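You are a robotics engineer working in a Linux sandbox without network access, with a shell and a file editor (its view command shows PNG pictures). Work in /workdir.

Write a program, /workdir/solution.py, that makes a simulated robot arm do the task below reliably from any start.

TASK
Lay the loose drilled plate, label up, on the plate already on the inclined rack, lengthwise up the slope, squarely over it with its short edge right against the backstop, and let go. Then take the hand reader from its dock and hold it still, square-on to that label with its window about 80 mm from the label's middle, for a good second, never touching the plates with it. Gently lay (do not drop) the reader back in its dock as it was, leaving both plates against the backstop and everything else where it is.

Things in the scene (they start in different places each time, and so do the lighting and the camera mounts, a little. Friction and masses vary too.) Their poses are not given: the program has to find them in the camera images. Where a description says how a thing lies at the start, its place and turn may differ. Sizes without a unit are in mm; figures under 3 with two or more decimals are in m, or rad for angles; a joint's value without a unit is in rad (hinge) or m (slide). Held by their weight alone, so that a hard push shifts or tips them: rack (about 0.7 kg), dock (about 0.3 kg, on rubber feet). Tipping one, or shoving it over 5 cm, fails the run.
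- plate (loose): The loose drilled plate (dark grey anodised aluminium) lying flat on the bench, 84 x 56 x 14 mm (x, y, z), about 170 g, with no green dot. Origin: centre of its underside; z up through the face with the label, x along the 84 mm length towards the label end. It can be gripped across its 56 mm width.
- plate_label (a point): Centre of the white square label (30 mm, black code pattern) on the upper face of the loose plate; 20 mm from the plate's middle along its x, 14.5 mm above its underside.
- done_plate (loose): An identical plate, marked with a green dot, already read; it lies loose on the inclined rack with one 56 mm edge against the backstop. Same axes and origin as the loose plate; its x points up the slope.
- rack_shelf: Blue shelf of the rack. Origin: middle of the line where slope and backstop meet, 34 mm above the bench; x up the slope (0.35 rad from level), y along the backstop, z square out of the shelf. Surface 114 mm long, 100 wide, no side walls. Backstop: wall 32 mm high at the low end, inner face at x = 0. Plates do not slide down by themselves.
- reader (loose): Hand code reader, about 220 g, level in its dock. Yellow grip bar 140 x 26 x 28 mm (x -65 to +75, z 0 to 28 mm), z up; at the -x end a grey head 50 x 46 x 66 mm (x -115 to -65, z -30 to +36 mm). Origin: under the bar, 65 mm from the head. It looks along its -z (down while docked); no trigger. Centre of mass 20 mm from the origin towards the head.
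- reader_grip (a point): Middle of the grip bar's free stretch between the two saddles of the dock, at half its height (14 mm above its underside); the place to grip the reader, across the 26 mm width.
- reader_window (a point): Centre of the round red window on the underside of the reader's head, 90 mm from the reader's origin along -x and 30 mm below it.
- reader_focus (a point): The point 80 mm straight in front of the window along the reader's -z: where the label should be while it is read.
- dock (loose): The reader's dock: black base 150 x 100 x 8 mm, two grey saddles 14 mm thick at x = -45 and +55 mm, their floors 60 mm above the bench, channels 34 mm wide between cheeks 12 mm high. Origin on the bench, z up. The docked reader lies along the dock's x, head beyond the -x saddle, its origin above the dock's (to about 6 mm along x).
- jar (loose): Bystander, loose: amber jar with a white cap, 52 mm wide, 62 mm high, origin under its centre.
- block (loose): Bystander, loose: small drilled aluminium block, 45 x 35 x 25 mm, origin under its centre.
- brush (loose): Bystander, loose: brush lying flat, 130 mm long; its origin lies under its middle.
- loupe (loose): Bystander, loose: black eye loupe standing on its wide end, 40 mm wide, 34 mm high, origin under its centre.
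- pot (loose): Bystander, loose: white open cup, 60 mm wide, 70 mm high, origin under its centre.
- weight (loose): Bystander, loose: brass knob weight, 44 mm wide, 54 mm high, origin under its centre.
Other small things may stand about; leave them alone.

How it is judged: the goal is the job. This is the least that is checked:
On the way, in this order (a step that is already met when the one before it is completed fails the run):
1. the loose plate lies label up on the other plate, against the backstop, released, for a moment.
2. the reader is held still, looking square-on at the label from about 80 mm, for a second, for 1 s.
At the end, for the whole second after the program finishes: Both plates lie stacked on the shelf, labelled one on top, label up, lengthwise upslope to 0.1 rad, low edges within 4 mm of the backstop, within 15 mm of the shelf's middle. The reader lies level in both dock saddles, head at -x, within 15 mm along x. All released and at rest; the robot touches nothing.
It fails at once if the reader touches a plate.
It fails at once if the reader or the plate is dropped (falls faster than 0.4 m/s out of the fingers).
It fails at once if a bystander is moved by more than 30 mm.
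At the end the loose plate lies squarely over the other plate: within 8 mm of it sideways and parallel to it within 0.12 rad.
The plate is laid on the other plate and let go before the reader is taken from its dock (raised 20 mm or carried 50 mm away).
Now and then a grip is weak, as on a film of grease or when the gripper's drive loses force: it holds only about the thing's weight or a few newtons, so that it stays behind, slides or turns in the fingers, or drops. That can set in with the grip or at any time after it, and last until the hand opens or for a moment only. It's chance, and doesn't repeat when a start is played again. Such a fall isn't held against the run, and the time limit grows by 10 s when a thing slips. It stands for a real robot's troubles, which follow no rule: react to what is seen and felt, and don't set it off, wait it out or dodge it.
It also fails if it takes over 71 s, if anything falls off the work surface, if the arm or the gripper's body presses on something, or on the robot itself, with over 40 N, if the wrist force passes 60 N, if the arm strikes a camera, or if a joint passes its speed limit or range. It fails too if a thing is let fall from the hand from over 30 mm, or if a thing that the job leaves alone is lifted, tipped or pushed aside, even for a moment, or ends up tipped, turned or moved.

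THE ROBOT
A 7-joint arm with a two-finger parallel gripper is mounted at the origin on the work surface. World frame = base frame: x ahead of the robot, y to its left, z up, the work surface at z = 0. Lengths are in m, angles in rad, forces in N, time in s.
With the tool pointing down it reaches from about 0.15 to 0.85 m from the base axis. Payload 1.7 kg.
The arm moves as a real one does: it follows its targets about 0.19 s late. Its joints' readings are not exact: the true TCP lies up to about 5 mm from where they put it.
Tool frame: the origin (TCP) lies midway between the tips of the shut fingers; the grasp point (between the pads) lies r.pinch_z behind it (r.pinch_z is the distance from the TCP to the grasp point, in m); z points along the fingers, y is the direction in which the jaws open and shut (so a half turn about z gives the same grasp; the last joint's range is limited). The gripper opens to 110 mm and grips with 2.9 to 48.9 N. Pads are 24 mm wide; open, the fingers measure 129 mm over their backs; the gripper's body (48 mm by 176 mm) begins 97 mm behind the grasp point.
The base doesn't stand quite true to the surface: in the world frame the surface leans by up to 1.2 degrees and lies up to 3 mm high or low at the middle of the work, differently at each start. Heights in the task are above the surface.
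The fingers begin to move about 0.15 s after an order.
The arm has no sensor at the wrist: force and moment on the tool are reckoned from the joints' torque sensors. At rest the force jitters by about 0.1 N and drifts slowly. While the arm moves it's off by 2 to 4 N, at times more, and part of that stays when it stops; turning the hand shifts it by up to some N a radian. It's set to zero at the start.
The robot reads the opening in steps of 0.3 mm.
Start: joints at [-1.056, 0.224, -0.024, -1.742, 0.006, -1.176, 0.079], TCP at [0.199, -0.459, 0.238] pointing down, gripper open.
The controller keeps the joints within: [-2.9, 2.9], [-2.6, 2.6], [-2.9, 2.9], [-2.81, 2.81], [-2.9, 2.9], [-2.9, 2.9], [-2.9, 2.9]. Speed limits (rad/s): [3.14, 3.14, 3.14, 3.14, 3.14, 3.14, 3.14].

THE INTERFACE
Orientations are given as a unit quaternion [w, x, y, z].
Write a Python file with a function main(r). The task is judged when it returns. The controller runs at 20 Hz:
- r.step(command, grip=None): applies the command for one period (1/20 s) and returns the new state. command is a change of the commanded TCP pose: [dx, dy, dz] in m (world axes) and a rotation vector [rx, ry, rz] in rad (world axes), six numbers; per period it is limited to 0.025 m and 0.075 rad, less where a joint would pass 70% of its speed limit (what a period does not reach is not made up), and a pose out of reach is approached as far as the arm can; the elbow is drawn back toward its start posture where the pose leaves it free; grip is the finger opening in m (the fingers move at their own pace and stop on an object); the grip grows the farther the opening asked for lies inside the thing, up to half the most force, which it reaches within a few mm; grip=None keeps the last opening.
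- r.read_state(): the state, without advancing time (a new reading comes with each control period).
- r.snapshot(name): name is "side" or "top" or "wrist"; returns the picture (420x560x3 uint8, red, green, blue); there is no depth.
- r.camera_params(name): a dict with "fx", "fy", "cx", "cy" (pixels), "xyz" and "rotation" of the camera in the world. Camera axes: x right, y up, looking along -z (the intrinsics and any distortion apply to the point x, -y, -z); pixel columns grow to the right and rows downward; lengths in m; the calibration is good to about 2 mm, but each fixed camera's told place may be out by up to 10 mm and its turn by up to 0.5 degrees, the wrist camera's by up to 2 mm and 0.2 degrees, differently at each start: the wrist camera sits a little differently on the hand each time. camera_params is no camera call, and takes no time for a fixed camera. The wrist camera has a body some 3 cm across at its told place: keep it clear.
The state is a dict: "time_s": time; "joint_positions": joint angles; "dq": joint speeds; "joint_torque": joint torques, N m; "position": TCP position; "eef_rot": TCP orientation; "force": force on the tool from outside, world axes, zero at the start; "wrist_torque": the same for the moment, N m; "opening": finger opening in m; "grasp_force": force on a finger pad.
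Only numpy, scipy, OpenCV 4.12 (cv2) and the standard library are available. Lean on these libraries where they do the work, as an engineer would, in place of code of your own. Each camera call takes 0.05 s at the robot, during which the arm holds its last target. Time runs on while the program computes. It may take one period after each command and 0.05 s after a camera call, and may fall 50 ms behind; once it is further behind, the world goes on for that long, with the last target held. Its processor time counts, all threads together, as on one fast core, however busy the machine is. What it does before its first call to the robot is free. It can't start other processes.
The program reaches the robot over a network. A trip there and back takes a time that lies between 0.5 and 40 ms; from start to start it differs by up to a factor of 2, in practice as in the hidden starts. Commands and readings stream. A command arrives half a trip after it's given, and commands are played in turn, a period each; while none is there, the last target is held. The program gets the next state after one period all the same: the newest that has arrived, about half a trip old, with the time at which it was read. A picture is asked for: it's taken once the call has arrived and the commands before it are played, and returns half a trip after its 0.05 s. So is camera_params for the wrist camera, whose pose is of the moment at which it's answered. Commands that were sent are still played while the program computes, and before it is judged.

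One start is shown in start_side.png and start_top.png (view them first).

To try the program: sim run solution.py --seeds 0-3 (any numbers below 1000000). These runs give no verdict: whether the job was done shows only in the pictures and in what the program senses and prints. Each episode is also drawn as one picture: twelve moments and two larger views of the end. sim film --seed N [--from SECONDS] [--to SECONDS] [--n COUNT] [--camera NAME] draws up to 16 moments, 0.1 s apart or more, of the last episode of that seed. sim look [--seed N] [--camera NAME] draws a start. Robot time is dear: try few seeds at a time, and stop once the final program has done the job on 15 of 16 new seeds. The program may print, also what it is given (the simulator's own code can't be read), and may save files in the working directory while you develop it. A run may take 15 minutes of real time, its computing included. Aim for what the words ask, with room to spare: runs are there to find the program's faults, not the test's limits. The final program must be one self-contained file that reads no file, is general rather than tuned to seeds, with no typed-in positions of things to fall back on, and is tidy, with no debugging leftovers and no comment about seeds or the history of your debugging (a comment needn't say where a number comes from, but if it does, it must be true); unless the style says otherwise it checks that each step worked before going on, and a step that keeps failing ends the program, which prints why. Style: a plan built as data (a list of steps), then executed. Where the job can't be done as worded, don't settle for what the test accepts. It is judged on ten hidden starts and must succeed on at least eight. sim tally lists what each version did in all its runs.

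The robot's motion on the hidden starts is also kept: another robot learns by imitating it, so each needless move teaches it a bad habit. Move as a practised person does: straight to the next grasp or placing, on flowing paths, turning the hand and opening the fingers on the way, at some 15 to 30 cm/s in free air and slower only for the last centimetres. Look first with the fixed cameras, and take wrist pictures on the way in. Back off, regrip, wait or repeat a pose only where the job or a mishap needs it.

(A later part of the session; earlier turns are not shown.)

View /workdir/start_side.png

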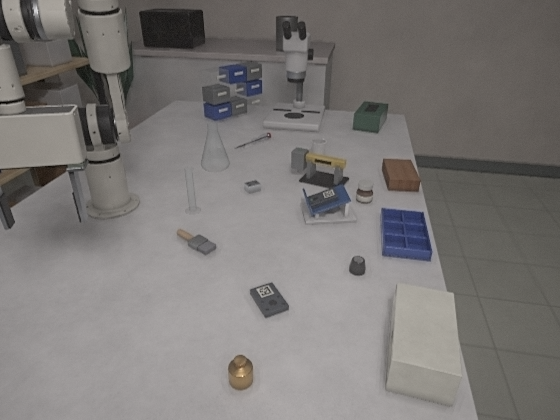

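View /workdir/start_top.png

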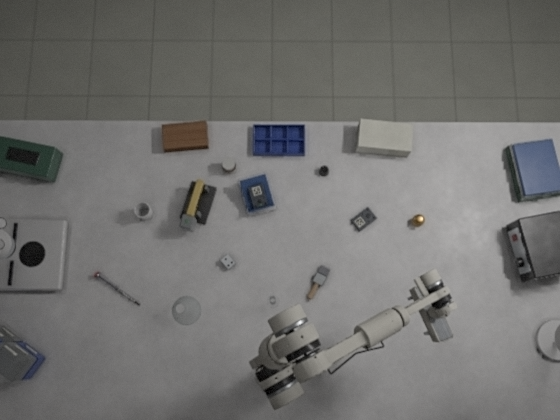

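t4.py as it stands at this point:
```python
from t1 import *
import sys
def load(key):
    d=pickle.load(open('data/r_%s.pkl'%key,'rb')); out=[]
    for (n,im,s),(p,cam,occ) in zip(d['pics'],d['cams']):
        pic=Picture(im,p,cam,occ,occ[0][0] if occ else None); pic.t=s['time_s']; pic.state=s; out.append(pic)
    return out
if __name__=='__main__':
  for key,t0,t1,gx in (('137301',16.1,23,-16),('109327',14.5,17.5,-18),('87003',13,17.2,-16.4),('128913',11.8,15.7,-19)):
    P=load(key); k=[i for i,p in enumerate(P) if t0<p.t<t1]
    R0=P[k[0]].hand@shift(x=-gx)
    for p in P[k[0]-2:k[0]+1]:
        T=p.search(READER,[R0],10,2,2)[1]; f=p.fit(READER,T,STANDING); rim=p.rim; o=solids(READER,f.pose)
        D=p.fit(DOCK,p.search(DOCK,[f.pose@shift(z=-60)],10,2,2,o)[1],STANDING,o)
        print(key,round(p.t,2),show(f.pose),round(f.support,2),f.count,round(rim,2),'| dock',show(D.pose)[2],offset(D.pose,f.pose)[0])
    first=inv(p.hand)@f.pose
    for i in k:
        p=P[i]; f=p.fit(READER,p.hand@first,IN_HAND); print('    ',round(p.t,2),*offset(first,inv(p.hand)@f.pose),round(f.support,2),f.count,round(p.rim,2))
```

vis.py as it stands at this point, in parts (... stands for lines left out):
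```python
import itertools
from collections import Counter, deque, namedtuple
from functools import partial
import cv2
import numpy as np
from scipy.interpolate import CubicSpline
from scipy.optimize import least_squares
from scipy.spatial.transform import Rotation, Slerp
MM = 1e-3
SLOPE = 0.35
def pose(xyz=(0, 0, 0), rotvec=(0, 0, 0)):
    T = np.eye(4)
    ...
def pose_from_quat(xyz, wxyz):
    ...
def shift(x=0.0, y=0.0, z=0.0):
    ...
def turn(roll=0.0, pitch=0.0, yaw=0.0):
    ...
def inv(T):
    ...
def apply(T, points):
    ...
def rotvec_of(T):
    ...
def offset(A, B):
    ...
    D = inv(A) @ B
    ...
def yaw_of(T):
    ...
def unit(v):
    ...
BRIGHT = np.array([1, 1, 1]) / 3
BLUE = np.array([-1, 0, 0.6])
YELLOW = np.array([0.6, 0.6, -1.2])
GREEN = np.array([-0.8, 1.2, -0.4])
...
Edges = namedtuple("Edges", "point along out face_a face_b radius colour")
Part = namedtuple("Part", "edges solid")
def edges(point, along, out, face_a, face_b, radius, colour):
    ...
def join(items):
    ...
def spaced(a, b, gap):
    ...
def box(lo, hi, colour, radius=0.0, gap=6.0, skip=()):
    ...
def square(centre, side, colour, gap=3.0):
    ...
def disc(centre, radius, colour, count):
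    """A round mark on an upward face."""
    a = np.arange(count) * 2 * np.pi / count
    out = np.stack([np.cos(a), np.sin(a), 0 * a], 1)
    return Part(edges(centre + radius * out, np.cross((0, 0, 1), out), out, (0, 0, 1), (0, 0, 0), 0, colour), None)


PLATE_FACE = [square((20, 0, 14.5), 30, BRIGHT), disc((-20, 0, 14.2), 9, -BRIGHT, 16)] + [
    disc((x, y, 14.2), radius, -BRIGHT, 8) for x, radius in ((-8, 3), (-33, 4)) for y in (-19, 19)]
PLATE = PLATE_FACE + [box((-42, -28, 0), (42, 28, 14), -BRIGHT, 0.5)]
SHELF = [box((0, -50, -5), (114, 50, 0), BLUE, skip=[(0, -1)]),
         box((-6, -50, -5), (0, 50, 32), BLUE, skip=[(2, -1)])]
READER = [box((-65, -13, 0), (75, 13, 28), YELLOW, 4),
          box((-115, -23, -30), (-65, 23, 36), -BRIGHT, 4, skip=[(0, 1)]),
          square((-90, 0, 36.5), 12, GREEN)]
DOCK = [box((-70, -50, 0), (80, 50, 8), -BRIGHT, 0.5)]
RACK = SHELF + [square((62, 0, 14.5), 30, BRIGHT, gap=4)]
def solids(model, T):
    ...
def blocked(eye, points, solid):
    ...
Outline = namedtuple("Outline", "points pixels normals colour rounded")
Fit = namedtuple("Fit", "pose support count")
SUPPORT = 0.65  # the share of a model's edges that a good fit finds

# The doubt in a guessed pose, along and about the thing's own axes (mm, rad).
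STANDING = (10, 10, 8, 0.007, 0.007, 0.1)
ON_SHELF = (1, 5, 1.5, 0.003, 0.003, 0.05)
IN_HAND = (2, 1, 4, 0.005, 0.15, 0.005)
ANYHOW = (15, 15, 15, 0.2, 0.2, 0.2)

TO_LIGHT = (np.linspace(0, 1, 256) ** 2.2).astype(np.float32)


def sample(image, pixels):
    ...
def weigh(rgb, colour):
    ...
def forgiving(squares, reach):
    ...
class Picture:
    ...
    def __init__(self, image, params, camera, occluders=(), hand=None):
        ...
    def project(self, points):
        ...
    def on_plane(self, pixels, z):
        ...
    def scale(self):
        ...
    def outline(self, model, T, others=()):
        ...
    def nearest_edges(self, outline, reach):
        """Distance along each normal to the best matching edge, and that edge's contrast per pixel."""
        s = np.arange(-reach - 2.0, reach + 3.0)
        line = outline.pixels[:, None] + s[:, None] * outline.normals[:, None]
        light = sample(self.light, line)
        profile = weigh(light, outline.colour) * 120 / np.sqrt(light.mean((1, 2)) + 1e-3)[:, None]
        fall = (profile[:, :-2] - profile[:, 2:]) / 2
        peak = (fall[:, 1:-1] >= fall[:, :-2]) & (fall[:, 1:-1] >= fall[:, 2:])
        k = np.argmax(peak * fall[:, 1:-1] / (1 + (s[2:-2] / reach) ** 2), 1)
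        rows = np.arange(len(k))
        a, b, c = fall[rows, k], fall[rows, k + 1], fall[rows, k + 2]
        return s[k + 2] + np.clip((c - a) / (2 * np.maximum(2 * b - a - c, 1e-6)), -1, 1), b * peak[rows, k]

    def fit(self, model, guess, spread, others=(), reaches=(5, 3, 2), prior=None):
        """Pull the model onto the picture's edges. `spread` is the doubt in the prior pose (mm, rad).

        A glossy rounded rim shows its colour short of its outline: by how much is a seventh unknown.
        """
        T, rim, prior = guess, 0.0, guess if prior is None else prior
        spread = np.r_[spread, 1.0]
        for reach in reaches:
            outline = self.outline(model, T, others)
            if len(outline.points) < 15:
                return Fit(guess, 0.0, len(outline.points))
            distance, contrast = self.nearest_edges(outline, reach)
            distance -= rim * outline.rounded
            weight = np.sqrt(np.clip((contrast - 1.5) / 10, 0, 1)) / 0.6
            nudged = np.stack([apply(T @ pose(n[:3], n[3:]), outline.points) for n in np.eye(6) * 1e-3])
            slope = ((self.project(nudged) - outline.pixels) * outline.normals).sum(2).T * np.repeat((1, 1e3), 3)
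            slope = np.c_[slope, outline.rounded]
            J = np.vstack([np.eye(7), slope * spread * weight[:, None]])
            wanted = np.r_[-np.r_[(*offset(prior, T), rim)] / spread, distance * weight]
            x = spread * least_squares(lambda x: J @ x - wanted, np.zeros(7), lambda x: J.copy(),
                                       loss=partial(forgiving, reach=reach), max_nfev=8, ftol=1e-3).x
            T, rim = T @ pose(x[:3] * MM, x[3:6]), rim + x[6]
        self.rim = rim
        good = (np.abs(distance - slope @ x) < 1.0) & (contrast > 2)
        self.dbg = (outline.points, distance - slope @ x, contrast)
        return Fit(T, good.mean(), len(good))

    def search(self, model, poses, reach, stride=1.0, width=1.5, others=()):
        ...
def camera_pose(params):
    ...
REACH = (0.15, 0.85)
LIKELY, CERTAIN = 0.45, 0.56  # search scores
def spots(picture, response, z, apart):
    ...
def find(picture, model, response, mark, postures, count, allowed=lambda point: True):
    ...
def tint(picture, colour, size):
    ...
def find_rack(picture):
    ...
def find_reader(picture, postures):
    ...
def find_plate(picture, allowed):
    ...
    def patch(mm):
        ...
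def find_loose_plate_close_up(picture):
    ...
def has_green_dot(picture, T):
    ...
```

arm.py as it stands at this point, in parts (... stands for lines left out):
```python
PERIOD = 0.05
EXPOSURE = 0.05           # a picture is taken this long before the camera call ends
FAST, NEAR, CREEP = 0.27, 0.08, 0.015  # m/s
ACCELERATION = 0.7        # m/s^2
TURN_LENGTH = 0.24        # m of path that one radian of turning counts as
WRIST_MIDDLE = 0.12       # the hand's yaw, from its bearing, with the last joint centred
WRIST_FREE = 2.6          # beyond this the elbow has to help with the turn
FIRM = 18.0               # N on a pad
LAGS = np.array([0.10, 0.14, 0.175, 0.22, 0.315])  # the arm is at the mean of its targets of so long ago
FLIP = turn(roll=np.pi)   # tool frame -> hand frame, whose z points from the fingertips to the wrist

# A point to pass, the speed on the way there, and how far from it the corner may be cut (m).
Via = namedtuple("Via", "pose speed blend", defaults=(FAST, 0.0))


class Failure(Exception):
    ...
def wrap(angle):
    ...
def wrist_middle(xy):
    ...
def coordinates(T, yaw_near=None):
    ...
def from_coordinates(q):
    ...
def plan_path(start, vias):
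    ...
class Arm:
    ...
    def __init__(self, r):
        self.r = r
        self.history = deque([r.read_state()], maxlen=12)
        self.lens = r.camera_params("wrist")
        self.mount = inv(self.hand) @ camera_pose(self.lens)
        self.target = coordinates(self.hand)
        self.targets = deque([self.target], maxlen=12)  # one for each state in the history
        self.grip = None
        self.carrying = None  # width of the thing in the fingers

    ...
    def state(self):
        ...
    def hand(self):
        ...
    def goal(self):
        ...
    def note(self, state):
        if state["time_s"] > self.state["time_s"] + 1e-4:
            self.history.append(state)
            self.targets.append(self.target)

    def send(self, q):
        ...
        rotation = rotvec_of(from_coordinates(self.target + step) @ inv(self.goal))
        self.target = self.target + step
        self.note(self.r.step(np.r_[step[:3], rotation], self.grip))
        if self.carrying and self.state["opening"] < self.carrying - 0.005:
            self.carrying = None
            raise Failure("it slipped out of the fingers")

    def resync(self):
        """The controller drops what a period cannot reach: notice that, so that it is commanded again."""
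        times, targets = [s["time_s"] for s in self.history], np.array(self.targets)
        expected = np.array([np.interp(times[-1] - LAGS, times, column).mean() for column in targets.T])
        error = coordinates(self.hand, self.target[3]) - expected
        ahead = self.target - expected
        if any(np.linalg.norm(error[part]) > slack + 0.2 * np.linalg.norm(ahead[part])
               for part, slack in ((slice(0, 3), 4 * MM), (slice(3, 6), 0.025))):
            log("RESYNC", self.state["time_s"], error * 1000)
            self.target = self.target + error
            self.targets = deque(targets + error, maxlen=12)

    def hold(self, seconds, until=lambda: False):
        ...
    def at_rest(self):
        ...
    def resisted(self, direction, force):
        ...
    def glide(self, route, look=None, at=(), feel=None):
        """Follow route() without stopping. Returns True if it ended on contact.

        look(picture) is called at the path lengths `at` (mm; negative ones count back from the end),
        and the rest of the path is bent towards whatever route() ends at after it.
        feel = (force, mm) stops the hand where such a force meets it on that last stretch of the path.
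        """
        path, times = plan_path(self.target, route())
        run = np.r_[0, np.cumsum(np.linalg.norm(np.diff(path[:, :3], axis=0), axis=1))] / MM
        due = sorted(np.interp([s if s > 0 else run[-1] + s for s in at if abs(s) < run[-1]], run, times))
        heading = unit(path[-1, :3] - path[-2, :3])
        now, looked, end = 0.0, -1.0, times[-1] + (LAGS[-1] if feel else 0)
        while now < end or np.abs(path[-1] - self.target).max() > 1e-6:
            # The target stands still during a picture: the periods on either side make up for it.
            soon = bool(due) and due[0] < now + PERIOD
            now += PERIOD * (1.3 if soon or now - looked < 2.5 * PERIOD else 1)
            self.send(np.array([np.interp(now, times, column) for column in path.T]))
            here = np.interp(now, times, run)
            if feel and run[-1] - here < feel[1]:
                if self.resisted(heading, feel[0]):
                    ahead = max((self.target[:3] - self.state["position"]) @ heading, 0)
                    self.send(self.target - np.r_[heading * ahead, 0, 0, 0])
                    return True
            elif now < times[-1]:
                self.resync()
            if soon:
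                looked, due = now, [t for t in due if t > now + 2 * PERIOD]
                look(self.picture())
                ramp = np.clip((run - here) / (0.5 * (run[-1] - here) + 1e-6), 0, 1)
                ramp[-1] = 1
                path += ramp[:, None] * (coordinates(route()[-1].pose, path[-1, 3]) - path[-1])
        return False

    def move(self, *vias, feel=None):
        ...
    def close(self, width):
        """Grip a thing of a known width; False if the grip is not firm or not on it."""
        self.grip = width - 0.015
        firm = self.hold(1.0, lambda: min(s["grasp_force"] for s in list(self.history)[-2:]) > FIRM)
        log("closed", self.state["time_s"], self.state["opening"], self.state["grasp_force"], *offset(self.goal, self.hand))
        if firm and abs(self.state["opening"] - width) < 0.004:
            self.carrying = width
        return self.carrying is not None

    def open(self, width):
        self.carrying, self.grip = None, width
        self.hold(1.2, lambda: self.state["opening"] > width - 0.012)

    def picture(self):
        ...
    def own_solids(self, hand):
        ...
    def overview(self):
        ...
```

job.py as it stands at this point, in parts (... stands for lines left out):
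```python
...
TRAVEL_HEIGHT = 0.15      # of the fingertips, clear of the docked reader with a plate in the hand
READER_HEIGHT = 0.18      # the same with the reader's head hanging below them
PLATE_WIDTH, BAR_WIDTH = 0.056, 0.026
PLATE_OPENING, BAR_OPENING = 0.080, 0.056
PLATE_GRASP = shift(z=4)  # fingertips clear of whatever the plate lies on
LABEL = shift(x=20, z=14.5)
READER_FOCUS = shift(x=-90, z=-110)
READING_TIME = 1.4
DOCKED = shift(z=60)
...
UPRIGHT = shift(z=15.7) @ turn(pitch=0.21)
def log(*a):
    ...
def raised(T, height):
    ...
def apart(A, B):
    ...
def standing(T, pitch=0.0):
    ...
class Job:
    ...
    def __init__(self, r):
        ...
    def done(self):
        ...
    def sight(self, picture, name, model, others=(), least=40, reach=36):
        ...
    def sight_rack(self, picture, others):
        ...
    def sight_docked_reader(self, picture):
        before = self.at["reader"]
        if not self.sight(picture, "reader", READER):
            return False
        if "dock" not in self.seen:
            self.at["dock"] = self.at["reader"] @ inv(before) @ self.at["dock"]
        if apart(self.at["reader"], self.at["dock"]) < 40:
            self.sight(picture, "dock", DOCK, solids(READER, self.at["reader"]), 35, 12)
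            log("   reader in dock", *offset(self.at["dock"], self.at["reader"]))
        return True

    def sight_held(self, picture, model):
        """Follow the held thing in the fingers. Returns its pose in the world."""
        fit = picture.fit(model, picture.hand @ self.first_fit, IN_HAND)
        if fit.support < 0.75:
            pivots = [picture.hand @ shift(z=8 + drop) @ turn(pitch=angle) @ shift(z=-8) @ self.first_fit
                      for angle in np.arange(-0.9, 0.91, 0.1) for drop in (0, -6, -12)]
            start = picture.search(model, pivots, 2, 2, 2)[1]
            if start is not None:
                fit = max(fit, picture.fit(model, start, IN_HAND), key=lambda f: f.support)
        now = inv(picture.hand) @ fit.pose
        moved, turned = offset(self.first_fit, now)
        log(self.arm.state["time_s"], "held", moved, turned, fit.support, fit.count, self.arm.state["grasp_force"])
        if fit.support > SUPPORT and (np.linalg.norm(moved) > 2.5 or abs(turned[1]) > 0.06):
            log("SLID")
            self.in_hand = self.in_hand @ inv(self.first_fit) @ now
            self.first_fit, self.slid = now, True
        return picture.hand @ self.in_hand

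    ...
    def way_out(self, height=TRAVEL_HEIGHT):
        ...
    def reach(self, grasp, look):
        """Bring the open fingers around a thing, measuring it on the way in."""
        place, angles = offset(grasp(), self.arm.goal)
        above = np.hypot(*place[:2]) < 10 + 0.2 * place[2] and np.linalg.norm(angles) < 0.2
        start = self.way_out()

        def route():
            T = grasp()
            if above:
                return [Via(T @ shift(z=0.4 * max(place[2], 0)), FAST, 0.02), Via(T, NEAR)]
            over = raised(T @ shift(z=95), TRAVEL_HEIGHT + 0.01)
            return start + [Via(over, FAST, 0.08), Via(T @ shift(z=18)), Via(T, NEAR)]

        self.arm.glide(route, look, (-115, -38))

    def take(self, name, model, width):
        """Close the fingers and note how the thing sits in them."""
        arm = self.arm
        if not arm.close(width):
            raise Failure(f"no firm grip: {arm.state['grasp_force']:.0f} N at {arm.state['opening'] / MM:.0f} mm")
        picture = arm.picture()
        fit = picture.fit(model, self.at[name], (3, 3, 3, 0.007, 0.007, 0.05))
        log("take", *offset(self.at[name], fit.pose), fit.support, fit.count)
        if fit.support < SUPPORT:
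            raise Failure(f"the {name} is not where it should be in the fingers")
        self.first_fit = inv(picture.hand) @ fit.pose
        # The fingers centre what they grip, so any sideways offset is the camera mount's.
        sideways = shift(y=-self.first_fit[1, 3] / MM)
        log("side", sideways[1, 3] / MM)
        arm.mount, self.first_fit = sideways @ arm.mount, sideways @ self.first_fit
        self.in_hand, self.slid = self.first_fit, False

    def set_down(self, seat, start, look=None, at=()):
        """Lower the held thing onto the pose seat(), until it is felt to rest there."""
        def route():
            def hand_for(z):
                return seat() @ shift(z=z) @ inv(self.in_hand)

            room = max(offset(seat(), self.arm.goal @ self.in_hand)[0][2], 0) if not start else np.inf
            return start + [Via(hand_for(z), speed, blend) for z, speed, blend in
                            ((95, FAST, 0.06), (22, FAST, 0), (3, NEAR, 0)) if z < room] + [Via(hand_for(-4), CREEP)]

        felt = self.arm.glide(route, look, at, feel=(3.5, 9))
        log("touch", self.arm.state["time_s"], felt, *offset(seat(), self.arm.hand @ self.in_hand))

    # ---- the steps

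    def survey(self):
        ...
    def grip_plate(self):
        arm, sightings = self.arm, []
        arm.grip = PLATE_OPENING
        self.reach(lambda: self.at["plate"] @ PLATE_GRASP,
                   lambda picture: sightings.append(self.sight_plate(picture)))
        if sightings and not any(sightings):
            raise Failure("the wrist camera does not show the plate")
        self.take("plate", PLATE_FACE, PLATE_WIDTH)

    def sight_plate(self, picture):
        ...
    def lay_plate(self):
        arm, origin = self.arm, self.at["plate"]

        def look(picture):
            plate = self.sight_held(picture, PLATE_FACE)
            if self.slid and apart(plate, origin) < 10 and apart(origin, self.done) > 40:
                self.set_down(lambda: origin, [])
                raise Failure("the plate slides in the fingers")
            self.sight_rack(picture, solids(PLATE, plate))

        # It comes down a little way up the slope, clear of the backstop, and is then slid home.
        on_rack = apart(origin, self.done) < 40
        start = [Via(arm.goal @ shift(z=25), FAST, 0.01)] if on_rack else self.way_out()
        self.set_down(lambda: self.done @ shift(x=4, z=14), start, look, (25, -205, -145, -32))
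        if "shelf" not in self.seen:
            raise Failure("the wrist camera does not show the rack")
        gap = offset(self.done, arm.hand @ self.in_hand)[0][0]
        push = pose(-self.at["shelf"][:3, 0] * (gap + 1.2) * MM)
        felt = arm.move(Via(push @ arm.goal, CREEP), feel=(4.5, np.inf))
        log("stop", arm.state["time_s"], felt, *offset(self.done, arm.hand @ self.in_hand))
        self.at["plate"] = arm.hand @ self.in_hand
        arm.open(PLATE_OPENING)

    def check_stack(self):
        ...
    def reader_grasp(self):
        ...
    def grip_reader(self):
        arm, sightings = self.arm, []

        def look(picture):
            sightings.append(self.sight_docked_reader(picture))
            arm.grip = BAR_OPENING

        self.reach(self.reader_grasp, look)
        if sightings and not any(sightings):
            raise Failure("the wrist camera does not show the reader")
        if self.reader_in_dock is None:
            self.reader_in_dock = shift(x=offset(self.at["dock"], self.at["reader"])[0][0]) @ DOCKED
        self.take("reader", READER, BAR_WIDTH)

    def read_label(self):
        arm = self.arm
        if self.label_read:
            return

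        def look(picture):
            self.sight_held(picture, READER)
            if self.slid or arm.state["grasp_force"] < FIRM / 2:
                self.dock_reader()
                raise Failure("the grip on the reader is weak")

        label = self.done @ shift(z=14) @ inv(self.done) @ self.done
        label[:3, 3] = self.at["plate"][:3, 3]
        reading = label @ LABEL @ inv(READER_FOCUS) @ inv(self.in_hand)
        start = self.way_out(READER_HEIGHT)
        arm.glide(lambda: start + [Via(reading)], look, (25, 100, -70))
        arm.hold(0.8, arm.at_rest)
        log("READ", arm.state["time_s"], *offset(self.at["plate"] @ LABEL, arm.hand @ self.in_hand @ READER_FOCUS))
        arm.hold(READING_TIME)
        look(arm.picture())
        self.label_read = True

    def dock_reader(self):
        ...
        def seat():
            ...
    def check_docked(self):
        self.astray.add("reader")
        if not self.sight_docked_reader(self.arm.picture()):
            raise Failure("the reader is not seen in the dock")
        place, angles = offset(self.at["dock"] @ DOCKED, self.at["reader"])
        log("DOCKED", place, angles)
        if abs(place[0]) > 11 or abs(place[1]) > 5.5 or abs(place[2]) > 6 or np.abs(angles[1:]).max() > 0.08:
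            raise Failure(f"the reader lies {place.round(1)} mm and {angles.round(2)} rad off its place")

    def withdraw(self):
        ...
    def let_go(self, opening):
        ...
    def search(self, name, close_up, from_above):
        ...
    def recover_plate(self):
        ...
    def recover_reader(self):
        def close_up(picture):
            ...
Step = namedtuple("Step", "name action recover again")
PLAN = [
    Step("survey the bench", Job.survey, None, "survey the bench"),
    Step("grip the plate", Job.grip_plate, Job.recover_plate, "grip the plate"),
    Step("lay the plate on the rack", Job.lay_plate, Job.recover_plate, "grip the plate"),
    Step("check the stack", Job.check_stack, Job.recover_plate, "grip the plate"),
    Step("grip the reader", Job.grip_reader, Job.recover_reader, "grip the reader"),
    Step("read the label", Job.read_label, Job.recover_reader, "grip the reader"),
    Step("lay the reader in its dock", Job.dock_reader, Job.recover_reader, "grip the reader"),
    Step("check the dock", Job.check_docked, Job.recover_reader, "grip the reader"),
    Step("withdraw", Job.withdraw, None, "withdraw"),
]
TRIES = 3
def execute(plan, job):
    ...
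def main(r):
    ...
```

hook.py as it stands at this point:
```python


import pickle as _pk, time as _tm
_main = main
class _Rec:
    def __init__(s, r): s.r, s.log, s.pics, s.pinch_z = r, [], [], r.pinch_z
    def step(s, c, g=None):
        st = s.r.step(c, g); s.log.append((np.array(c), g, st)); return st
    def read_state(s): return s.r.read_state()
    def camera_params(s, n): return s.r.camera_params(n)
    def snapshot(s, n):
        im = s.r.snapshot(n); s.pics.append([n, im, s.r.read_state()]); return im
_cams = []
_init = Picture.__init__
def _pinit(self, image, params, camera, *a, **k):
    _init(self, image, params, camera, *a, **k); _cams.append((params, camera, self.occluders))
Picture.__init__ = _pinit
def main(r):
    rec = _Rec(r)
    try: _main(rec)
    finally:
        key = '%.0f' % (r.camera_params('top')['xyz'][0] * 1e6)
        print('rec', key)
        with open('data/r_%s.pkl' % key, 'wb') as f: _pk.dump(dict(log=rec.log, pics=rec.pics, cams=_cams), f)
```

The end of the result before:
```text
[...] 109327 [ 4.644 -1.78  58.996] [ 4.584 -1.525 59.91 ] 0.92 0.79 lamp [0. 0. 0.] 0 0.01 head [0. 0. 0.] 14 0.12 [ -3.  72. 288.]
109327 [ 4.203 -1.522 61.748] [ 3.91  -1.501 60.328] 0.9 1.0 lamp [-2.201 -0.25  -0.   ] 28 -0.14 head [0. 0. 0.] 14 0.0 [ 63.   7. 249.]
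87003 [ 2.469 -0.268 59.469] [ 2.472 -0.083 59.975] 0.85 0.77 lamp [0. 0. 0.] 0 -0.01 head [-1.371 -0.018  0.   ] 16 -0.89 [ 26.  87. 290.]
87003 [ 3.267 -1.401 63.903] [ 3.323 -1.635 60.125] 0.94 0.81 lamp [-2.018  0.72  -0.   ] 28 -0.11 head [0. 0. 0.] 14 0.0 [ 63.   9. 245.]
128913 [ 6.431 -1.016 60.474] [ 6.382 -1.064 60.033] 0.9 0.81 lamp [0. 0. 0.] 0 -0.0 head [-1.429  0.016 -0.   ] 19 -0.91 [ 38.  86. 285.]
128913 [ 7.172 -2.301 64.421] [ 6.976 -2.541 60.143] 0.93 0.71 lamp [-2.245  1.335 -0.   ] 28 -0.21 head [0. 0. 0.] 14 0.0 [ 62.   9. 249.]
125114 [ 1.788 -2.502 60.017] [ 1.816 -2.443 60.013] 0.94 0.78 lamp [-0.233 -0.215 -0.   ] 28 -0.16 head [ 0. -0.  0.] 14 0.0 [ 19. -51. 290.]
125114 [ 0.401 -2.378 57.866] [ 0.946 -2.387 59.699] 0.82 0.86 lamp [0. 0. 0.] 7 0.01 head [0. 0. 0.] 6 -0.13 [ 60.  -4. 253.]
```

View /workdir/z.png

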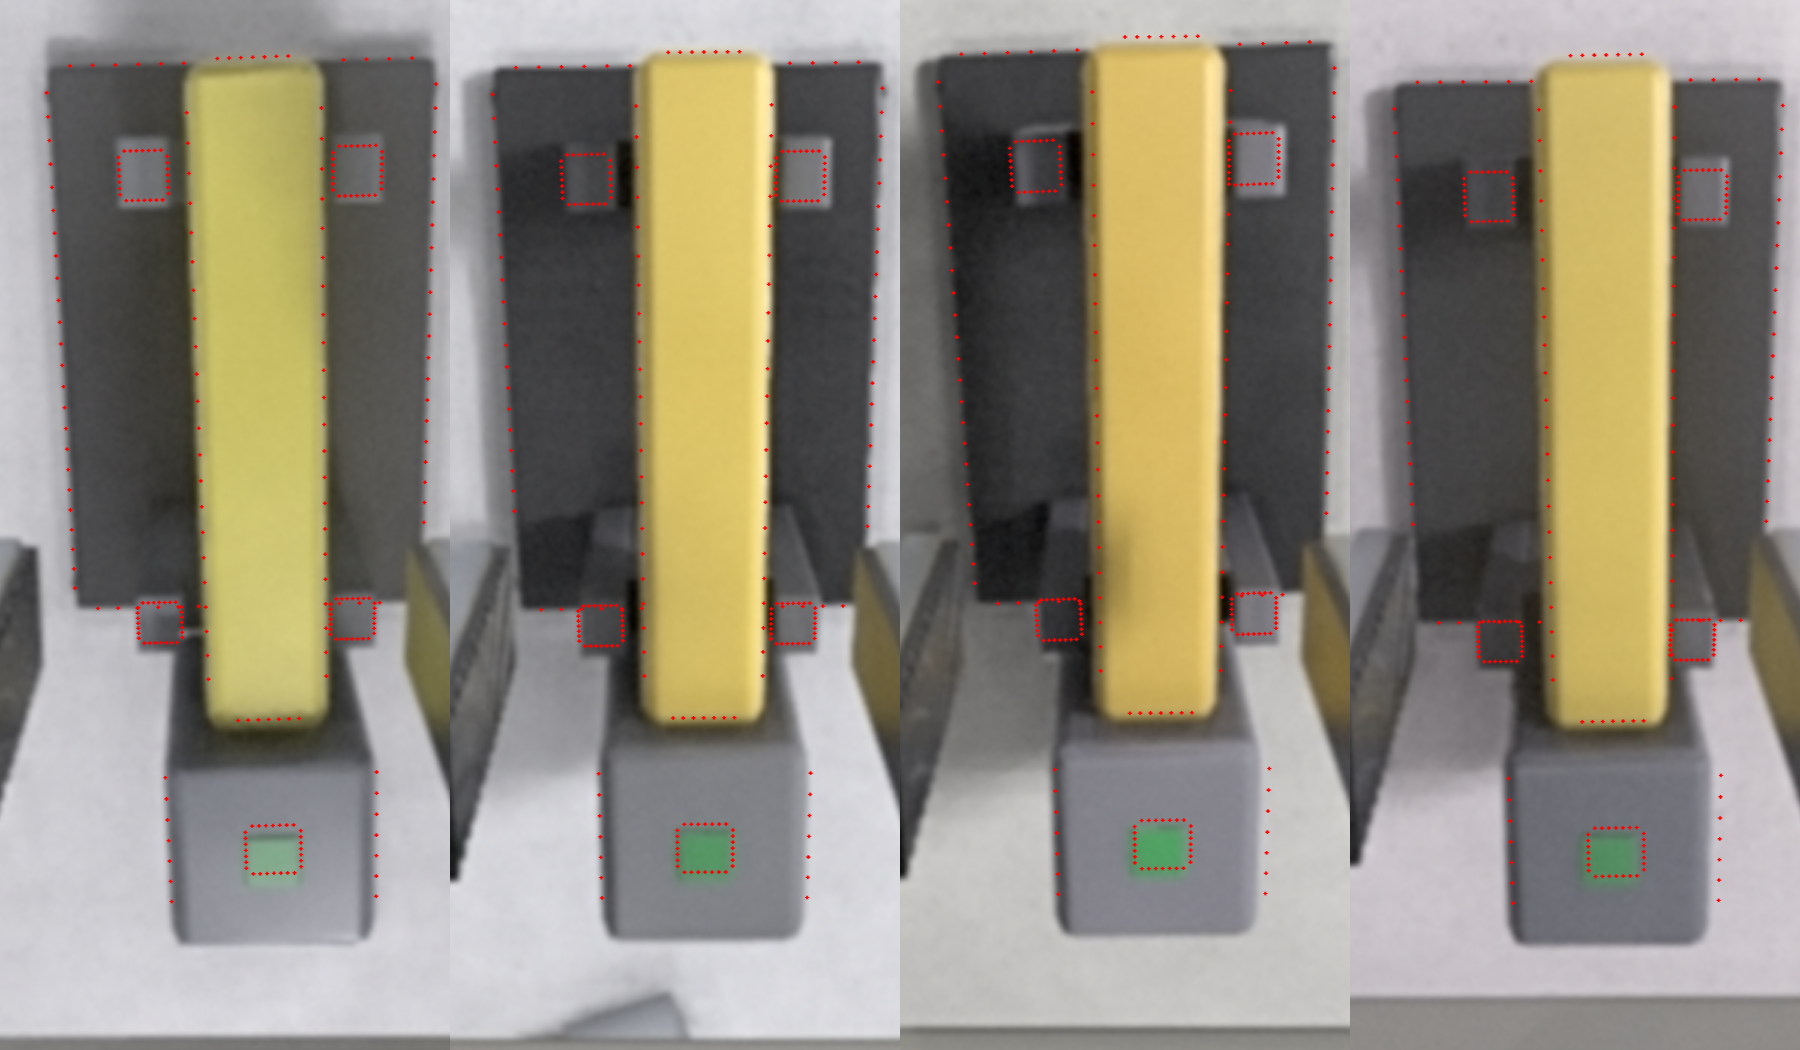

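```bash
cd /workdir; python3 - <<'E'
s=open('vis.py').read()
s=s.replace("square((-90, 0, 36.5), 12, GREEN)","square((-90, 0, 38), 12, GREEN)")
s=s.replace('''        light = sample(self.light, line)
        profile = weigh(light, outline.colour) * 120 / np.sqrt(light.mean((1, 2)) + 1e-3)[:, None]
''','''        # The lens blurs linear light, so a sharp edge is located in that. A rounded rim is shaded,
        # and is located by its colour with the brightness evened out.
        light, rgb = sample(self.light, line), sample(self.rgb, line)
        light *= 120 / np.sqrt(light.mean((1, 2), keepdims=True) + 1e-3)
        import os; K=float(os.environ.get('K',100))
        tinted = outline.rounded & (np.abs(outline.colour.sum(1)) < 0.1)
        rgb *= (130 + K) / (rgb.mean(2, keepdims=True) + K)
        profile = weigh(np.where(tinted[:, None, None], rgb, light), outline.colour)
''')
s=s.replace("IN_HAND = (2, 1, 4,","IN_HAND = (1.5, 1, 4,")
open('vis.py','w').write(s)
E
for K in 10000 100 10; do echo K $K; K=$K python3 t4.py | cut -c1-130; done
```

```text
K 10000
137301 14.79 [ 459.331 -305.377   55.149   -0.036    0.005   -0.003] 0.71 73 0.59 | dock -0.9005307898006699 [-0.091 -2.432 56.047
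137301 15.18 [ 461.707 -302.589   59.33    -0.038    0.004   -0.003] 0.98 100 -0.38 | dock -2.4074477788687614 [ 1.363 -1.315 61.7
137301 16.15 [ 461.802 -301.94    58.28    -0.035    0.002   -0.001] 0.98 46 -0.23 | dock -0.991476427835583 [ 1.379 -1.221 59.287
     16.15 [ 0.052  0.003 -0.448] [ 0.    -0.003 -0.   ] 0.98 46 -0.16
     16.52 [ 0.062 -0.024 -0.454] [ 0.     0.001 -0.   ] 0.98 47 -0.16
     16.85 [-0.021 -0.037 -0.432] [0.    0.001 0.   ] 0.98 47 -0.15
     18.03 [ 0.102  0.068 -0.344] [ 0. -0.  0.] 0.98 44 -0.12
     20.27 [ 0.106 -0.007 -0.222] [ 0.     0.006 -0.001] 0.98 45 -0.08
     21.95 [-0.145 -0.085 -0.563] [ 0.     0.009 -0.   ] 0.96 47 -0.18
     22.48 [-0.061 -0.033 -0.474] [ 0.     0.003 -0.   ] 0.96 47 -0.16
109327 13.22 [605.965  82.512  55.758  -0.301  -0.007  -0.001] 0.88 72 0.82 | dock -3.90769340043503 [ 3.698 -1.894 59.653]
109327 13.65 [605.486  83.503  58.142  -0.304  -0.01    0.003] 1.0 100 -0.21 | dock -3.624586385630957 [ 3.775 -1.662 61.753]
109327 14.58 [605.298  83.449  59.72   -0.302  -0.01    0.002] 0.94 47 -0.59 | dock -3.216825803575942 [ 3.908 -2.011 62.926]
     14.58 [ 0.604 -0.029 -1.253] [ 0.    -0.028  0.001] 0.98 46 -0.44
     14.97 [ 0.654  0.128 -1.464] [-0.    -0.029  0.002] 0.98 47 -0.5
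     15.3 [ 0.657  0.126 -1.582] [-0.    -0.027  0.001] 0.96 47 -0.53
     15.93 [ 0.157  0.216 -1.816] [-0.     0.001 -0.001] 0.94 51 -0.58
     16.82 [ 0.255  0.141 -1.592] [-0.    -0.005 -0.001] 0.94 47 -0.51
     17.4 [ 0.806  0.107 -1.751] [-0.    -0.033  0.002] 0.91 47 -0.6
87003 11.65 [ 527.819 -406.76    51.234   -0.246   -0.011    0.001] 0.72 68 0.47 | dock -7.626961396886831 [ 2.159 -0.654 58.844]
87003 12.08 [ 526.934 -406.246   52.632   -0.244   -0.012    0.001] 0.92 100 -0.03 | dock -6.908373783399248 [ 2.159 -0.525 59.515
87003 13.02 [ 526.818 -406.145   56.192   -0.242   -0.011    0.   ] 0.89 47 -0.6 | dock -6.918234337257171 [ 2.466 -0.586 63.078]
     13.02 [ 1.219 -0.117 -1.889] [ 0.    -0.044  0.003] 0.91 47 -0.48
     13.4 [ 1.299  0.001 -1.886] [ 0.    -0.045  0.003] 0.94 47 -0.45
     13.73 [ 1.195 -0.015 -2.016] [ 0.    -0.037  0.002] 0.91 47 -0.51
     14.97 [ 1.5   -0.082 -2.732] [ 0.    -0.036  0.003] 0.91 47 -0.74
     16.46 [ 1.329 -0.192 -2.61 ] [ 0.    -0.044  0.002] 0.89 47 -0.69
     17.09 [ 1.426 -0.066 -2.226] [ 0.    -0.049  0.003] 0.87 47 -0.54
128913 10.47 [560.794 -45.794  58.62   -0.199  -0.004  -0.007] 0.82 72 0.17 | dock -1.0536282674826154 [ 5.945 -1.815 59.669]
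128913 10.91 [560.028 -46.116  58.885  -0.203  -0.006  -0.004] 0.99 100 -0.27 | dock -1.8095673706931779 [ 6.047 -1.729 60.693]
128913 11.89 [559.898 -46.284  61.158  -0.196  -0.007  -0.002] 0.85 46 -0.69 | dock -0.7572581418406849 [ 6.22  -2.178 61.922]
     11.89 [ 0.896 -0.083 -1.639] [ 0.    -0.04   0.002] 0.89 46 -0.57
     12.28 [ 1.496 -0.02  -1.94 ] [ 0.    -0.046  0.002] 0.77 53 -0.49
     12.61 [ 0.678 -0.011 -1.592] [ 0.    -0.031  0.001] 0.89 46 -0.54
     13.69 [ 0.32   0.044 -1.815] [ 0.    -0.009  0.   ] 0.98 46 -0.61
     15.03 [ 0.432 -0.067 -1.753] [ 0.    -0.016 -0.   ] 0.91 46 -0.6
     15.61 [ 0.698 -0.025 -1.588] [ 0.    -0.031  0.001] 0.89 46 -0.55
K 100
137301 14.79 [ 459.985 -305.524   58.631   -0.051    0.006    0.006] 0.68 73 -0.69 | dock -0.7627850993449485 [ 0.547 -2.152 59.41
137301 15.18 [ 461.461 -301.839   59.209   -0.032   -0.001    0.   ] 0.85 100 -0.06 | dock -2.38006343546434 [ 1.317 -0.365 61.595
137301 16.15 [ 462.047 -301.929   53.868   -0.039    0.003   -0.001] 0.86 50 -0.54 | dock -1.0015604804143032 [ 1.651 -1.197 54.88
     16.15 [-0.004 -0.008 -0.96 ] [ 0.    -0.001 -0.   ] 0.84 50 -0.35
     16.52 [ 0.236 -0.04  -0.922] [ 0.    -0.002  0.   ] 0.84 50 -0.35
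     16.85 [ 0.002 -0.072 -0.602] [ 0.    -0.003  0.   ] 0.83 52 -0.22
     18.03 [1.128 0.156 0.422] [-0.    -0.057  0.004] 0.68 53 0.28
     20.27 [ 0.925 -0.028  0.499] [ 0.    -0.031  0.   ] 0.76 50 0.15
     21.95 [ 0.472  0.018 -0.251] [ 0.    -0.028  0.001] 0.84 50 -0.11
     22.48 [-0.018 -0.078 -0.617] [ 0.    -0.003  0.   ] 0.83 52 -0.23
109327 13.22 [605.274  81.951  57.628  -0.31   -0.008   0.005] 0.72 72 0.55 | dock -3.8101563040036854 [ 3.261 -2.328 61.441]
109327 13.65 [604.709  82.729  57.524  -0.308  -0.009  -0.003] 0.91 100 0.61 | dock -3.6690280202112038 [ 3.204 -2.968 61.174]
109327 14.58 [605.668  83.357  54.536  -0.304  -0.009   0.002] 0.8 54 -0.81 | dock -3.2228940276267375 [ 4.221 -2.007 57.749]
     14.58 [ 0.5   -0.038 -1.619] [ 0.    -0.023  0.001] 0.79 53 -0.6
     14.97 [ 0.465  0.143 -1.78 ] [-0.    -0.021  0.   ] 0.74 57 -0.62
     15.3 [ 1.454 -0.081 -1.135] [ 0.    -0.103 -0.002] 0.63 54 -0.1
     15.93 [ 0.374  0.153 -0.725] [-0.    -0.021  0.   ] 0.74 58 -0.25
     16.82 [-0.089  0.267 -1.02 ] [-0.     0.005 -0.001] 0.72 58 -0.3
     17.4 [ 1.431 -0.15  -0.872] [ 0.    -0.109 -0.002] 0.67 54 -0.01
87003 11.65 [ 527.275 -407.337   50.558   -0.243   -0.012    0.002] 0.71 69 1.2 | dock -7.617680965991577 [ 1.792 -1.332 58.165]
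87003 12.08 [ 526.379 -406.94    52.155   -0.248   -0.012   -0.004] 0.93 100 0.7 | dock -6.872764570559523 [ 1.733 -1.624 59.004]
87003 13.02 [ 527.22  -406.415   50.026   -0.243   -0.01     0.   ] 0.96 47 -0.83 | dock -6.930032764530496 [ 2.771 -0.762 56.92 ]
     13.02 [ 0.587 -0.022 -1.767] [ 0.    -0.027  0.   ] 0.81 54 -0.61
     13.4 [ 0.777  0.085 -1.732] [-0.    -0.021 -0.001] 0.83 54 -0.61
     13.73 [ 1.192 -0.059 -1.247] [ 0.    -0.083 -0.002] 0.66 53 -0.18
     14.97 [ 1.908  0.099 -1.619] [-0.    -0.066  0.001] 0.78 54 -0.25
     16.46 [ 1.241 -0.276 -0.118] [ 0.    -0.12  -0.003] 0.79 53 0.24
     17.09 [ 1.893  0.065 -1.958] [-0.    -0.037  0.001] 0.78 54 -0.44
128913 10.47 [560.112 -46.028  59.058  -0.194  -0.006  -0.005] 0.78 73 0.98 | dock -1.0017813461010445 [ 5.403 -2.08  60.051]
128913 10.91 [559.36  -46.826  58.267  -0.207  -0.006  -0.008] 0.92 100 0.61 | dock -1.8137765206366538 [ 5.529 -2.808 60.067]
128913 11.89 [559.424 -46.888  61.537  -0.197  -0.003  -0.001] 0.96 45 -0.06 | dock -0.7417455723202977 [ 5.782 -2.866 62.295]
     11.89 [ 0.128  0.006 -0.116] [ 0.    -0.007  0.   ] 0.96 45 -0.05
     12.28 [-0.086  0.058 -0.164] [ 0.     0.004 -0.   ] 0.89 46 -0.04
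     12.61 [ 0.198  0.134 -0.162] [-0.    -0.008  0.001] 0.91 46 -0.06
     13.69 [ 0.097  0.627 -2.211] [-0.     0.018  0.002] 0.91 46 -0.68
     15.03 [ 0.356  0.201 -0.291] [-0.    -0.014 -0.   ] 0.91 46 -0.09
     15.61 [ 0.285  0.151 -0.203] [-0.    -0.012  0.002] 0.91 46 -0.09
K 10
137301 14.79 [ 460.108 -304.088   65.054   -0.041    0.003    0.007] 0.69 64 -0.55 | dock -0.6919820202708729 [ 0.714 -0.612 65.75
137301 15.18 [ 461.048 -301.125   58.988   -0.03    -0.002    0.005] 0.77 100 0.53 | dock -2.3707041010923344 [ 0.902  0.61  61.35
137301 16.15 [ 462.051 -301.943   52.279   -0.039    0.003   -0.001] 0.82 50 -0.61 | dock -0.9975031667136197 [ 1.665 -1.211 53.29
     16.15 [-0.045 -0.008 -1.104] [ 0.     0.001 -0.   ] 0.82 50 -0.4
     16.52 [-0.14  -0.047 -1.117] [ 0.    -0.003  0.   ] 0.82 50 -0.4
     16.85 [ 0.048 -0.072 -0.845] [ 0.    -0.004 -0.   ] 0.79 53 -0.32
     18.03 [1.349 0.206 0.35 ] [-0.    -0.097  0.006] 0.71 52 0.37
     20.27 [ 1.882 -0.036 -0.19 ] [ 0.    -0.059  0.   ] 0.7 54 0.19
     21.95 [ 1.138  0.065 -0.533] [-0.    -0.038  0.001] 0.84 51 -0.07
     22.48 [ 0.009 -0.071 -0.838] [ 0.    -0.003 -0.   ] 0.8 51 -0.31
109327 13.22 [605.004  81.805  57.869  -0.311  -0.007   0.007] 0.71 72 0.74 | dock -3.7790130016611334 [ 3.007 -2.456 61.66 ]
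109327 13.65 [604.489  82.482  57.272  -0.31   -0.009  -0.005] 0.86 100 0.83 | dock -3.6767802764960344 [ 3.067 -3.364 60.926]
109327 14.58 [604.559  82.733  60.288  -0.302  -0.006   0.002] 0.91 46 0.19 | dock -3.2089967309941763 [ 3.25  -2.904 63.5  ]
     14.58 [-0.154  0.015  0.39 ] [ 0.     0.007 -0.   ] 0.91 46 0.14
     14.97 [-0.198  0.222  0.191] [-0.     0.011  0.   ] 0.89 46 0.11
     15.3 [0.01  0.247 0.095] [-0.     0.004  0.001] 0.87 46 0.06
     15.93 [-0.675  0.779 -2.096] [-0.     0.07   0.005] 0.83 46 -0.48
     16.82 [0.416 0.372 0.136] [-0.    -0.013  0.001] 0.85 46 0.06
     17.4 [0.17  0.262 0.009] [-0.    -0.003  0.001] 0.87 46 0.02
87003 11.65 [ 527.311 -406.715   56.093   -0.248   -0.006    0.002] 0.68 69 -0.35 | dock -7.692445197673745 [ 1.412 -0.699 63.78 ]
87003 12.08 [ 526.164 -407.178   51.914   -0.249   -0.011   -0.006] 0.83 100 0.96 | dock -6.864650816518744 [ 1.509 -2.002 58.755]
87003 13.02 [ 526.347 -407.      56.492   -0.243   -0.008    0.   ] 0.93 45 -0.07 | dock -6.922352299502095 [ 2.105 -1.526 63.39 ]
     13.02 [ 0.181 -0.003 -0.192] [ 0.    -0.008  0.   ] 0.93 45 -0.07
     13.4 [ 0.498  0.09  -0.138] [-0.    -0.005 -0.   ] 0.96 46 -0.05
     13.73 [ 0.071  0.151 -0.278] [-0.    -0.003 -0.   ] 0.91 45 -0.07
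     14.97 [-0.624  0.562 -2.036] [-0.     0.054  0.007] 0.7 46 -0.54
     16.46 [0.251 0.204 0.04 ] [-0.    -0.013  0.001] 0.96 45 0.02
     17.09 [ 0.995  0.125 -0.022] [-0.    -0.001  0.   ] 0.98 46 -0.05
128913 10.47 [560.396 -45.395  63.748  -0.2    -0.001   0.007] 0.81 73 -0.43 | dock -0.8303140699981795 [ 5.332 -0.859 64.597]
128913 10.91 [559.147 -47.084  58.048  -0.208  -0.006  -0.01 ] 0.82 100 0.87 | dock -1.8111855226552012 [ 5.368 -3.175 59.839]
128913 11.89 [559.236 -47.087  60.399  -0.198  -0.     -0.001] 0.96 45 0.37 | dock -0.7320283497383875 [ 5.549 -3.109 61.156]
     11.89 [-0.233  0.003  0.752] [0.    0.011 0.   ] 0.96 45 0.26
     12.28 [-0.375  0.059  0.626] [ 0.    0.02 -0.  ] 0.96 45 0.26
     12.61 [-0.138  0.125  0.677] [-0.     0.008 -0.   ] 0.96 45 0.25
     13.69 [-0.565  0.683 -1.577] [-0.     0.063  0.005] 0.87 46 -0.35
     15.03 [0.274 0.209 0.874] [-0.    -0.014  0.   ] 0.91 46 0.27
     15.61 [-0.121  0.129  0.708] [-0.     0.007  0.001] 0.98 45 0.25
```

```bash
cd /workdir; python3 - <<'E'
def rep(s,a,b):
    assert a in s,a
    return s.replace(a,b)
s=open('vis.py').read()
a=s.index("        # The lens blurs linear"); b=s.index("        fall = (profile")
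s=s[:a]+'''        # The lens blurs linear light, so a sharp edge is located in that. A rounded rim darkens
        # towards its outline, which the image's own tone curve makes up for.
        light = sample(self.light, line)
        light *= 120 / np.sqrt(light.mean((1, 2), keepdims=True) + 1e-3)
        profile = weigh(np.where(outline.rounded[:, None, None], sample(self.rgb, line), light), outline.colour)
'''+s[b:]
s=rep(s,"spread = np.r_[spread, 1.0]","spread = np.r_[spread, 0.5]")
open('vis.py','w').write(s)

s=open('arm.py').read()
a=s.index("    def resync"); b=s.index("    def hold")
s=s[:a]+'''    def resync(self):
        """The controller drops what a period cannot reach; at rest that shows, and the target is put right."""
        place, angles = offset(self.goal, self.hand)
        if self.at_rest() and (np.linalg.norm(place) > 3 or np.linalg.norm(angles) > 0.02):
            log("RESYNC", place, angles)
            self.target = coordinates(self.hand, self.target[3])

'''+s[b:]
s=rep(s,"        self.targets = deque([self.target], maxlen=12)  # one for each state in the history\n","")
s=rep(s,"            self.targets.append(self.target)\n","")
s=rep(s,"            elif now < times[-1]:\n                self.resync()\n","")
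s=rep(s,"LAGS = np.array([0.10, 0.14, 0.175, 0.22, 0.315])  # the arm is at the mean of its targets of so long ago\n","CATCH_UP = 0.3            # s that the arm needs to reach a target that has stopped\n")
s=rep(s,"        path, times = plan_path(self.target, route())\n","        vias = route()\n        path, times = plan_path(self.target, vias)\n")
s=rep(s,"(LAGS[-1] if feel else 0)","(CATCH_UP if vias[-1].speed == CREEP else 0)")
s=rep(s,'''            if feel and run[-1] - here < feel[1]:
                if self.resisted(heading, feel[0]):
                    ahead = max((self.target[:3] - self.state["position"]) @ heading, 0)
                    self.send(self.target - np.r_[heading * ahead, 0, 0, 0])
                    return True
''','''            if feel and run[-1] - here < feel[1] and self.resisted(heading, feel[0]):
                ahead = max((self.target[:3] - self.state["position"]) @ heading, 0)
                self.send(self.target - np.r_[heading * ahead, 0, 0, 0])
                return True
''')
s=rep(s,"        if firm and abs(","        self.resync()\n        if firm and abs(")
s=rep(s,"""> width - 0.012)
""","""> width - 0.012)
        self.resync()
""")
open('arm.py','w').write(s)

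s=open('job.py').read()
s=rep(s,'''        if fit.support > SUPPORT and (np.linalg.norm(moved) > 2.5 or abs(turned[1]) > 0.06):
''','''        before = picture.outline(model, picture.hand @ self.first_fit)
        moved = np.abs(((picture.project(apply(fit.pose, before.points)) - before.pixels) * before.normals).sum(1)).max(initial=0)
        log("        px", moved)
        if fit.support > SUPPORT and moved > 2.5:
''')
s=rep(s,'''            self.sight(picture, "dock", DOCK, solids(READER, self.at["reader"]), 35, 12)
''','''            self.sight(picture, "dock", DOCK, solids(READER, self.at["reader"]), 40, 12)
''')
s=rep(s,"def take(self, name, model, width):","def take(self, name, model, width, height_doubt):")
s=rep(s,"(3, 3, 3, 0.007, 0.007, 0.05)","(3, 3, height_doubt, 0.007, 0.007, 0.05)")
s=rep(s,'''        self.first_fit = inv(picture.hand) @ fit.pose
        # The fingers centre what they grip, so any sideways offset is the camera mount's.
        sideways = shift(y=-self.first_fit[1, 3] / MM)
        log("side", sideways[1, 3] / MM)
        arm.mount, self.first_fit = sideways @ arm.mount, sideways @ self.first_fit
        self.in_hand, self.slid = self.first_fit, False
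''','''        # The fingers centre what they grip, so any sideways offset is the camera mount's.
        centring = shift(y=-offset(picture.hand, fit.pose)[0][1])
        log("side", centring[1, 3] / MM)
        arm.mount = centring @ arm.mount
        self.in_hand = centring @ inv(picture.hand) @ fit.pose
        self.last_fit = centring @ inv(picture.hand) @ picture.fit(model, fit.pose, IN_HAND).pose
        self.slid = False
''').replace("first_fit","last_fit")
s=rep(s,"PLATE_FACE, PLATE_WIDTH)","PLATE_FACE, PLATE_WIDTH, 3.0)")
s=rep(s,'''        self.take("reader", READER, BAR_WIDTH)''','''        self.take("reader", READER, BAR_WIDTH, 0.2)''')
s=rep(s,'''            log("   reader in dock", *offset(self.at["dock"], self.at["reader"]))
''','''            place, angles = offset(self.at["dock"] @ DOCKED, self.at["reader"])
            log("   reader in dock", place, angles)
            if "dock" in self.seen and abs(place[2]) < 5 and np.abs(angles[:2]).max() < 0.06:
                # It rests in the saddles, and the dock's wide base gives the better height.
                self.at["reader"] = self.at["dock"] @ shift(*place[:2], 60) @ turn(yaw=angles[2])
''')
s=rep(s,"(3, NEAR, 0)) if z < room] + [Via(hand_for(-4), CREEP)]","(4.5, NEAR, 0)) if z < room] + [Via(hand_for(-4), CREEP)]")
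s=rep(s,"feel=(3.5, 9)","feel=(3.5, 11)")
s=rep(s,"(gap + 1.2)","(gap + 0.8)")
s=rep(s,"        self.arm.glide(route, look, (-115, -38))","""        if self.arm.glide(route, look, (-115, -38), feel=(9, 20)):
            raise Failure("the fingers met something on the way in")""")
s=rep(s,'''        label = self.done @ shift(z=14) @ inv(self.done) @ self.done
        label[:3, 3] = self.at["plate"][:3, 3]
        reading = label @ LABEL @ inv(READER_FOCUS) @ inv(self.in_hand)
''','''        place, angles = offset(self.at["shelf"], self.at["plate"])
        label = self.at["shelf"] @ shift(*place) @ turn(yaw=angles[2]) @ LABEL
        reading = label @ inv(READER_FOCUS) @ inv(self.in_hand)
''')
open('job.py','w').write(s)
s=open('hook.py').read()
s=rep(s,"    try: _main(rec)\n    finally:\n","    try: _main(rec)\n    finally:\n        end = [r.snapshot('top'), r.snapshot('side')]\n")
s=rep(s,"cams=_cams)","cams=_cams, end=end)")
open('hook.py','w').write(s)
E
cat > go.sh <<'E'
cat vis.py arm.py job.py ${HOOK:-hook.py} > dev.py; sim run dev.py --seeds $1 > last.log; cat last.log >> all.log
grep -vE ' (held|plate|shelf|reader|dock) \[|px|done on|side |closed|take |in dock \[' last.log
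E
bash go.sh 2-7
```

```text
seed 2: ran (2.2 s, 0.46 s of it while the program computed)
  peaks (forces smoothed over 0.04 s; joint_speed as a share of its limit): {'wrist_N': 0.02, 'joint_speed': 0.0}
  printed:
    0.0 s: could not survey the bench: the top camera does not show the reader
    0.0 s: could not survey the bench: the top camera does not show the reader
    0.0 s: could not survey the bench: the top camera does not show the reader
    Giving up: could not survey the bench in 3 tries
    rec 109327
seed 3: ran (2.79 s, 1.03 s of it while the program computed)
  peaks (forces smoothed over 0.04 s; joint_speed as a share of its limit): {'wrist_N': 0.02, 'joint_speed': 0.0}
  printed:
    0.0 s: could not survey the bench: the top camera does not show the reader
    0.0 s: could not survey the bench: the top camera does not show the reader
    0.0 s: could not survey the bench: the top camera does not show the reader
    Giving up: could not survey the bench in 3 tries
    rec 87003
seed 4: ran (2.26 s, 0.53 s of it while the program computed)
  peaks (forces smoothed over 0.04 s; joint_speed as a share of its limit): {'wrist_N': 0.02, 'joint_speed': 0.0}
  printed:
    0.0 s: could not survey the bench: the top camera does not show the reader
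    0.0 s: could not survey the bench: the top camera does not show the reader
    0.0 s: could not survey the bench: the top camera does not show the reader
    Giving up: could not survey the bench in 3 tries
    rec 128913
seed 5: ran (2.36 s, 0.63 s of it while the program computed)
  peaks (forces smoothed over 0.04 s; joint_speed as a share of its limit): {'wrist_N': 0.02, 'joint_speed': 0.0}
  printed:
    0.0 s: could not survey the bench: the top camera does not show the reader
    0.0 s: could not survey the bench: the top camera does not show the reader
    0.0 s: could not survey the bench: the top camera does not show the reader
    Giving up: could not survey the bench in 3 tries
    rec 114740
seed 6: ran (2.87 s, 1.14 s of it while the program computed)
  peaks (forces smoothed over 0.04 s; joint_speed as a share of its limit): {'wrist_N': 0.02, 'joint_speed': 0.0}
  printed:
    0.0 s: could not survey the bench: the top camera does not show the reader
    0.0 s: could not survey the bench: the top camera does not show the reader
    0.0 s: could not survey the bench: the top camera does not show the reader
    Giving up: could not survey the bench in 3 tries
    rec 169728
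seed 7: ran (2.71 s, 1.01 s of it while the program computed)
  peaks (forces smoothed over 0.04 s; joint_speed as a share of its limit): {'wrist_N': 0.02, 'joint_speed': 0.0}
  printed:
    0.0 s: could not survey the bench: the top camera does not show the reader
    0.0 s: could not survey the bench: the top camera does not show the reader
    0.0 s: could not survey the bench: the top camera does not show the reader
    Giving up: could not survey the bench in 3 tries
    rec 77903
6 run
```

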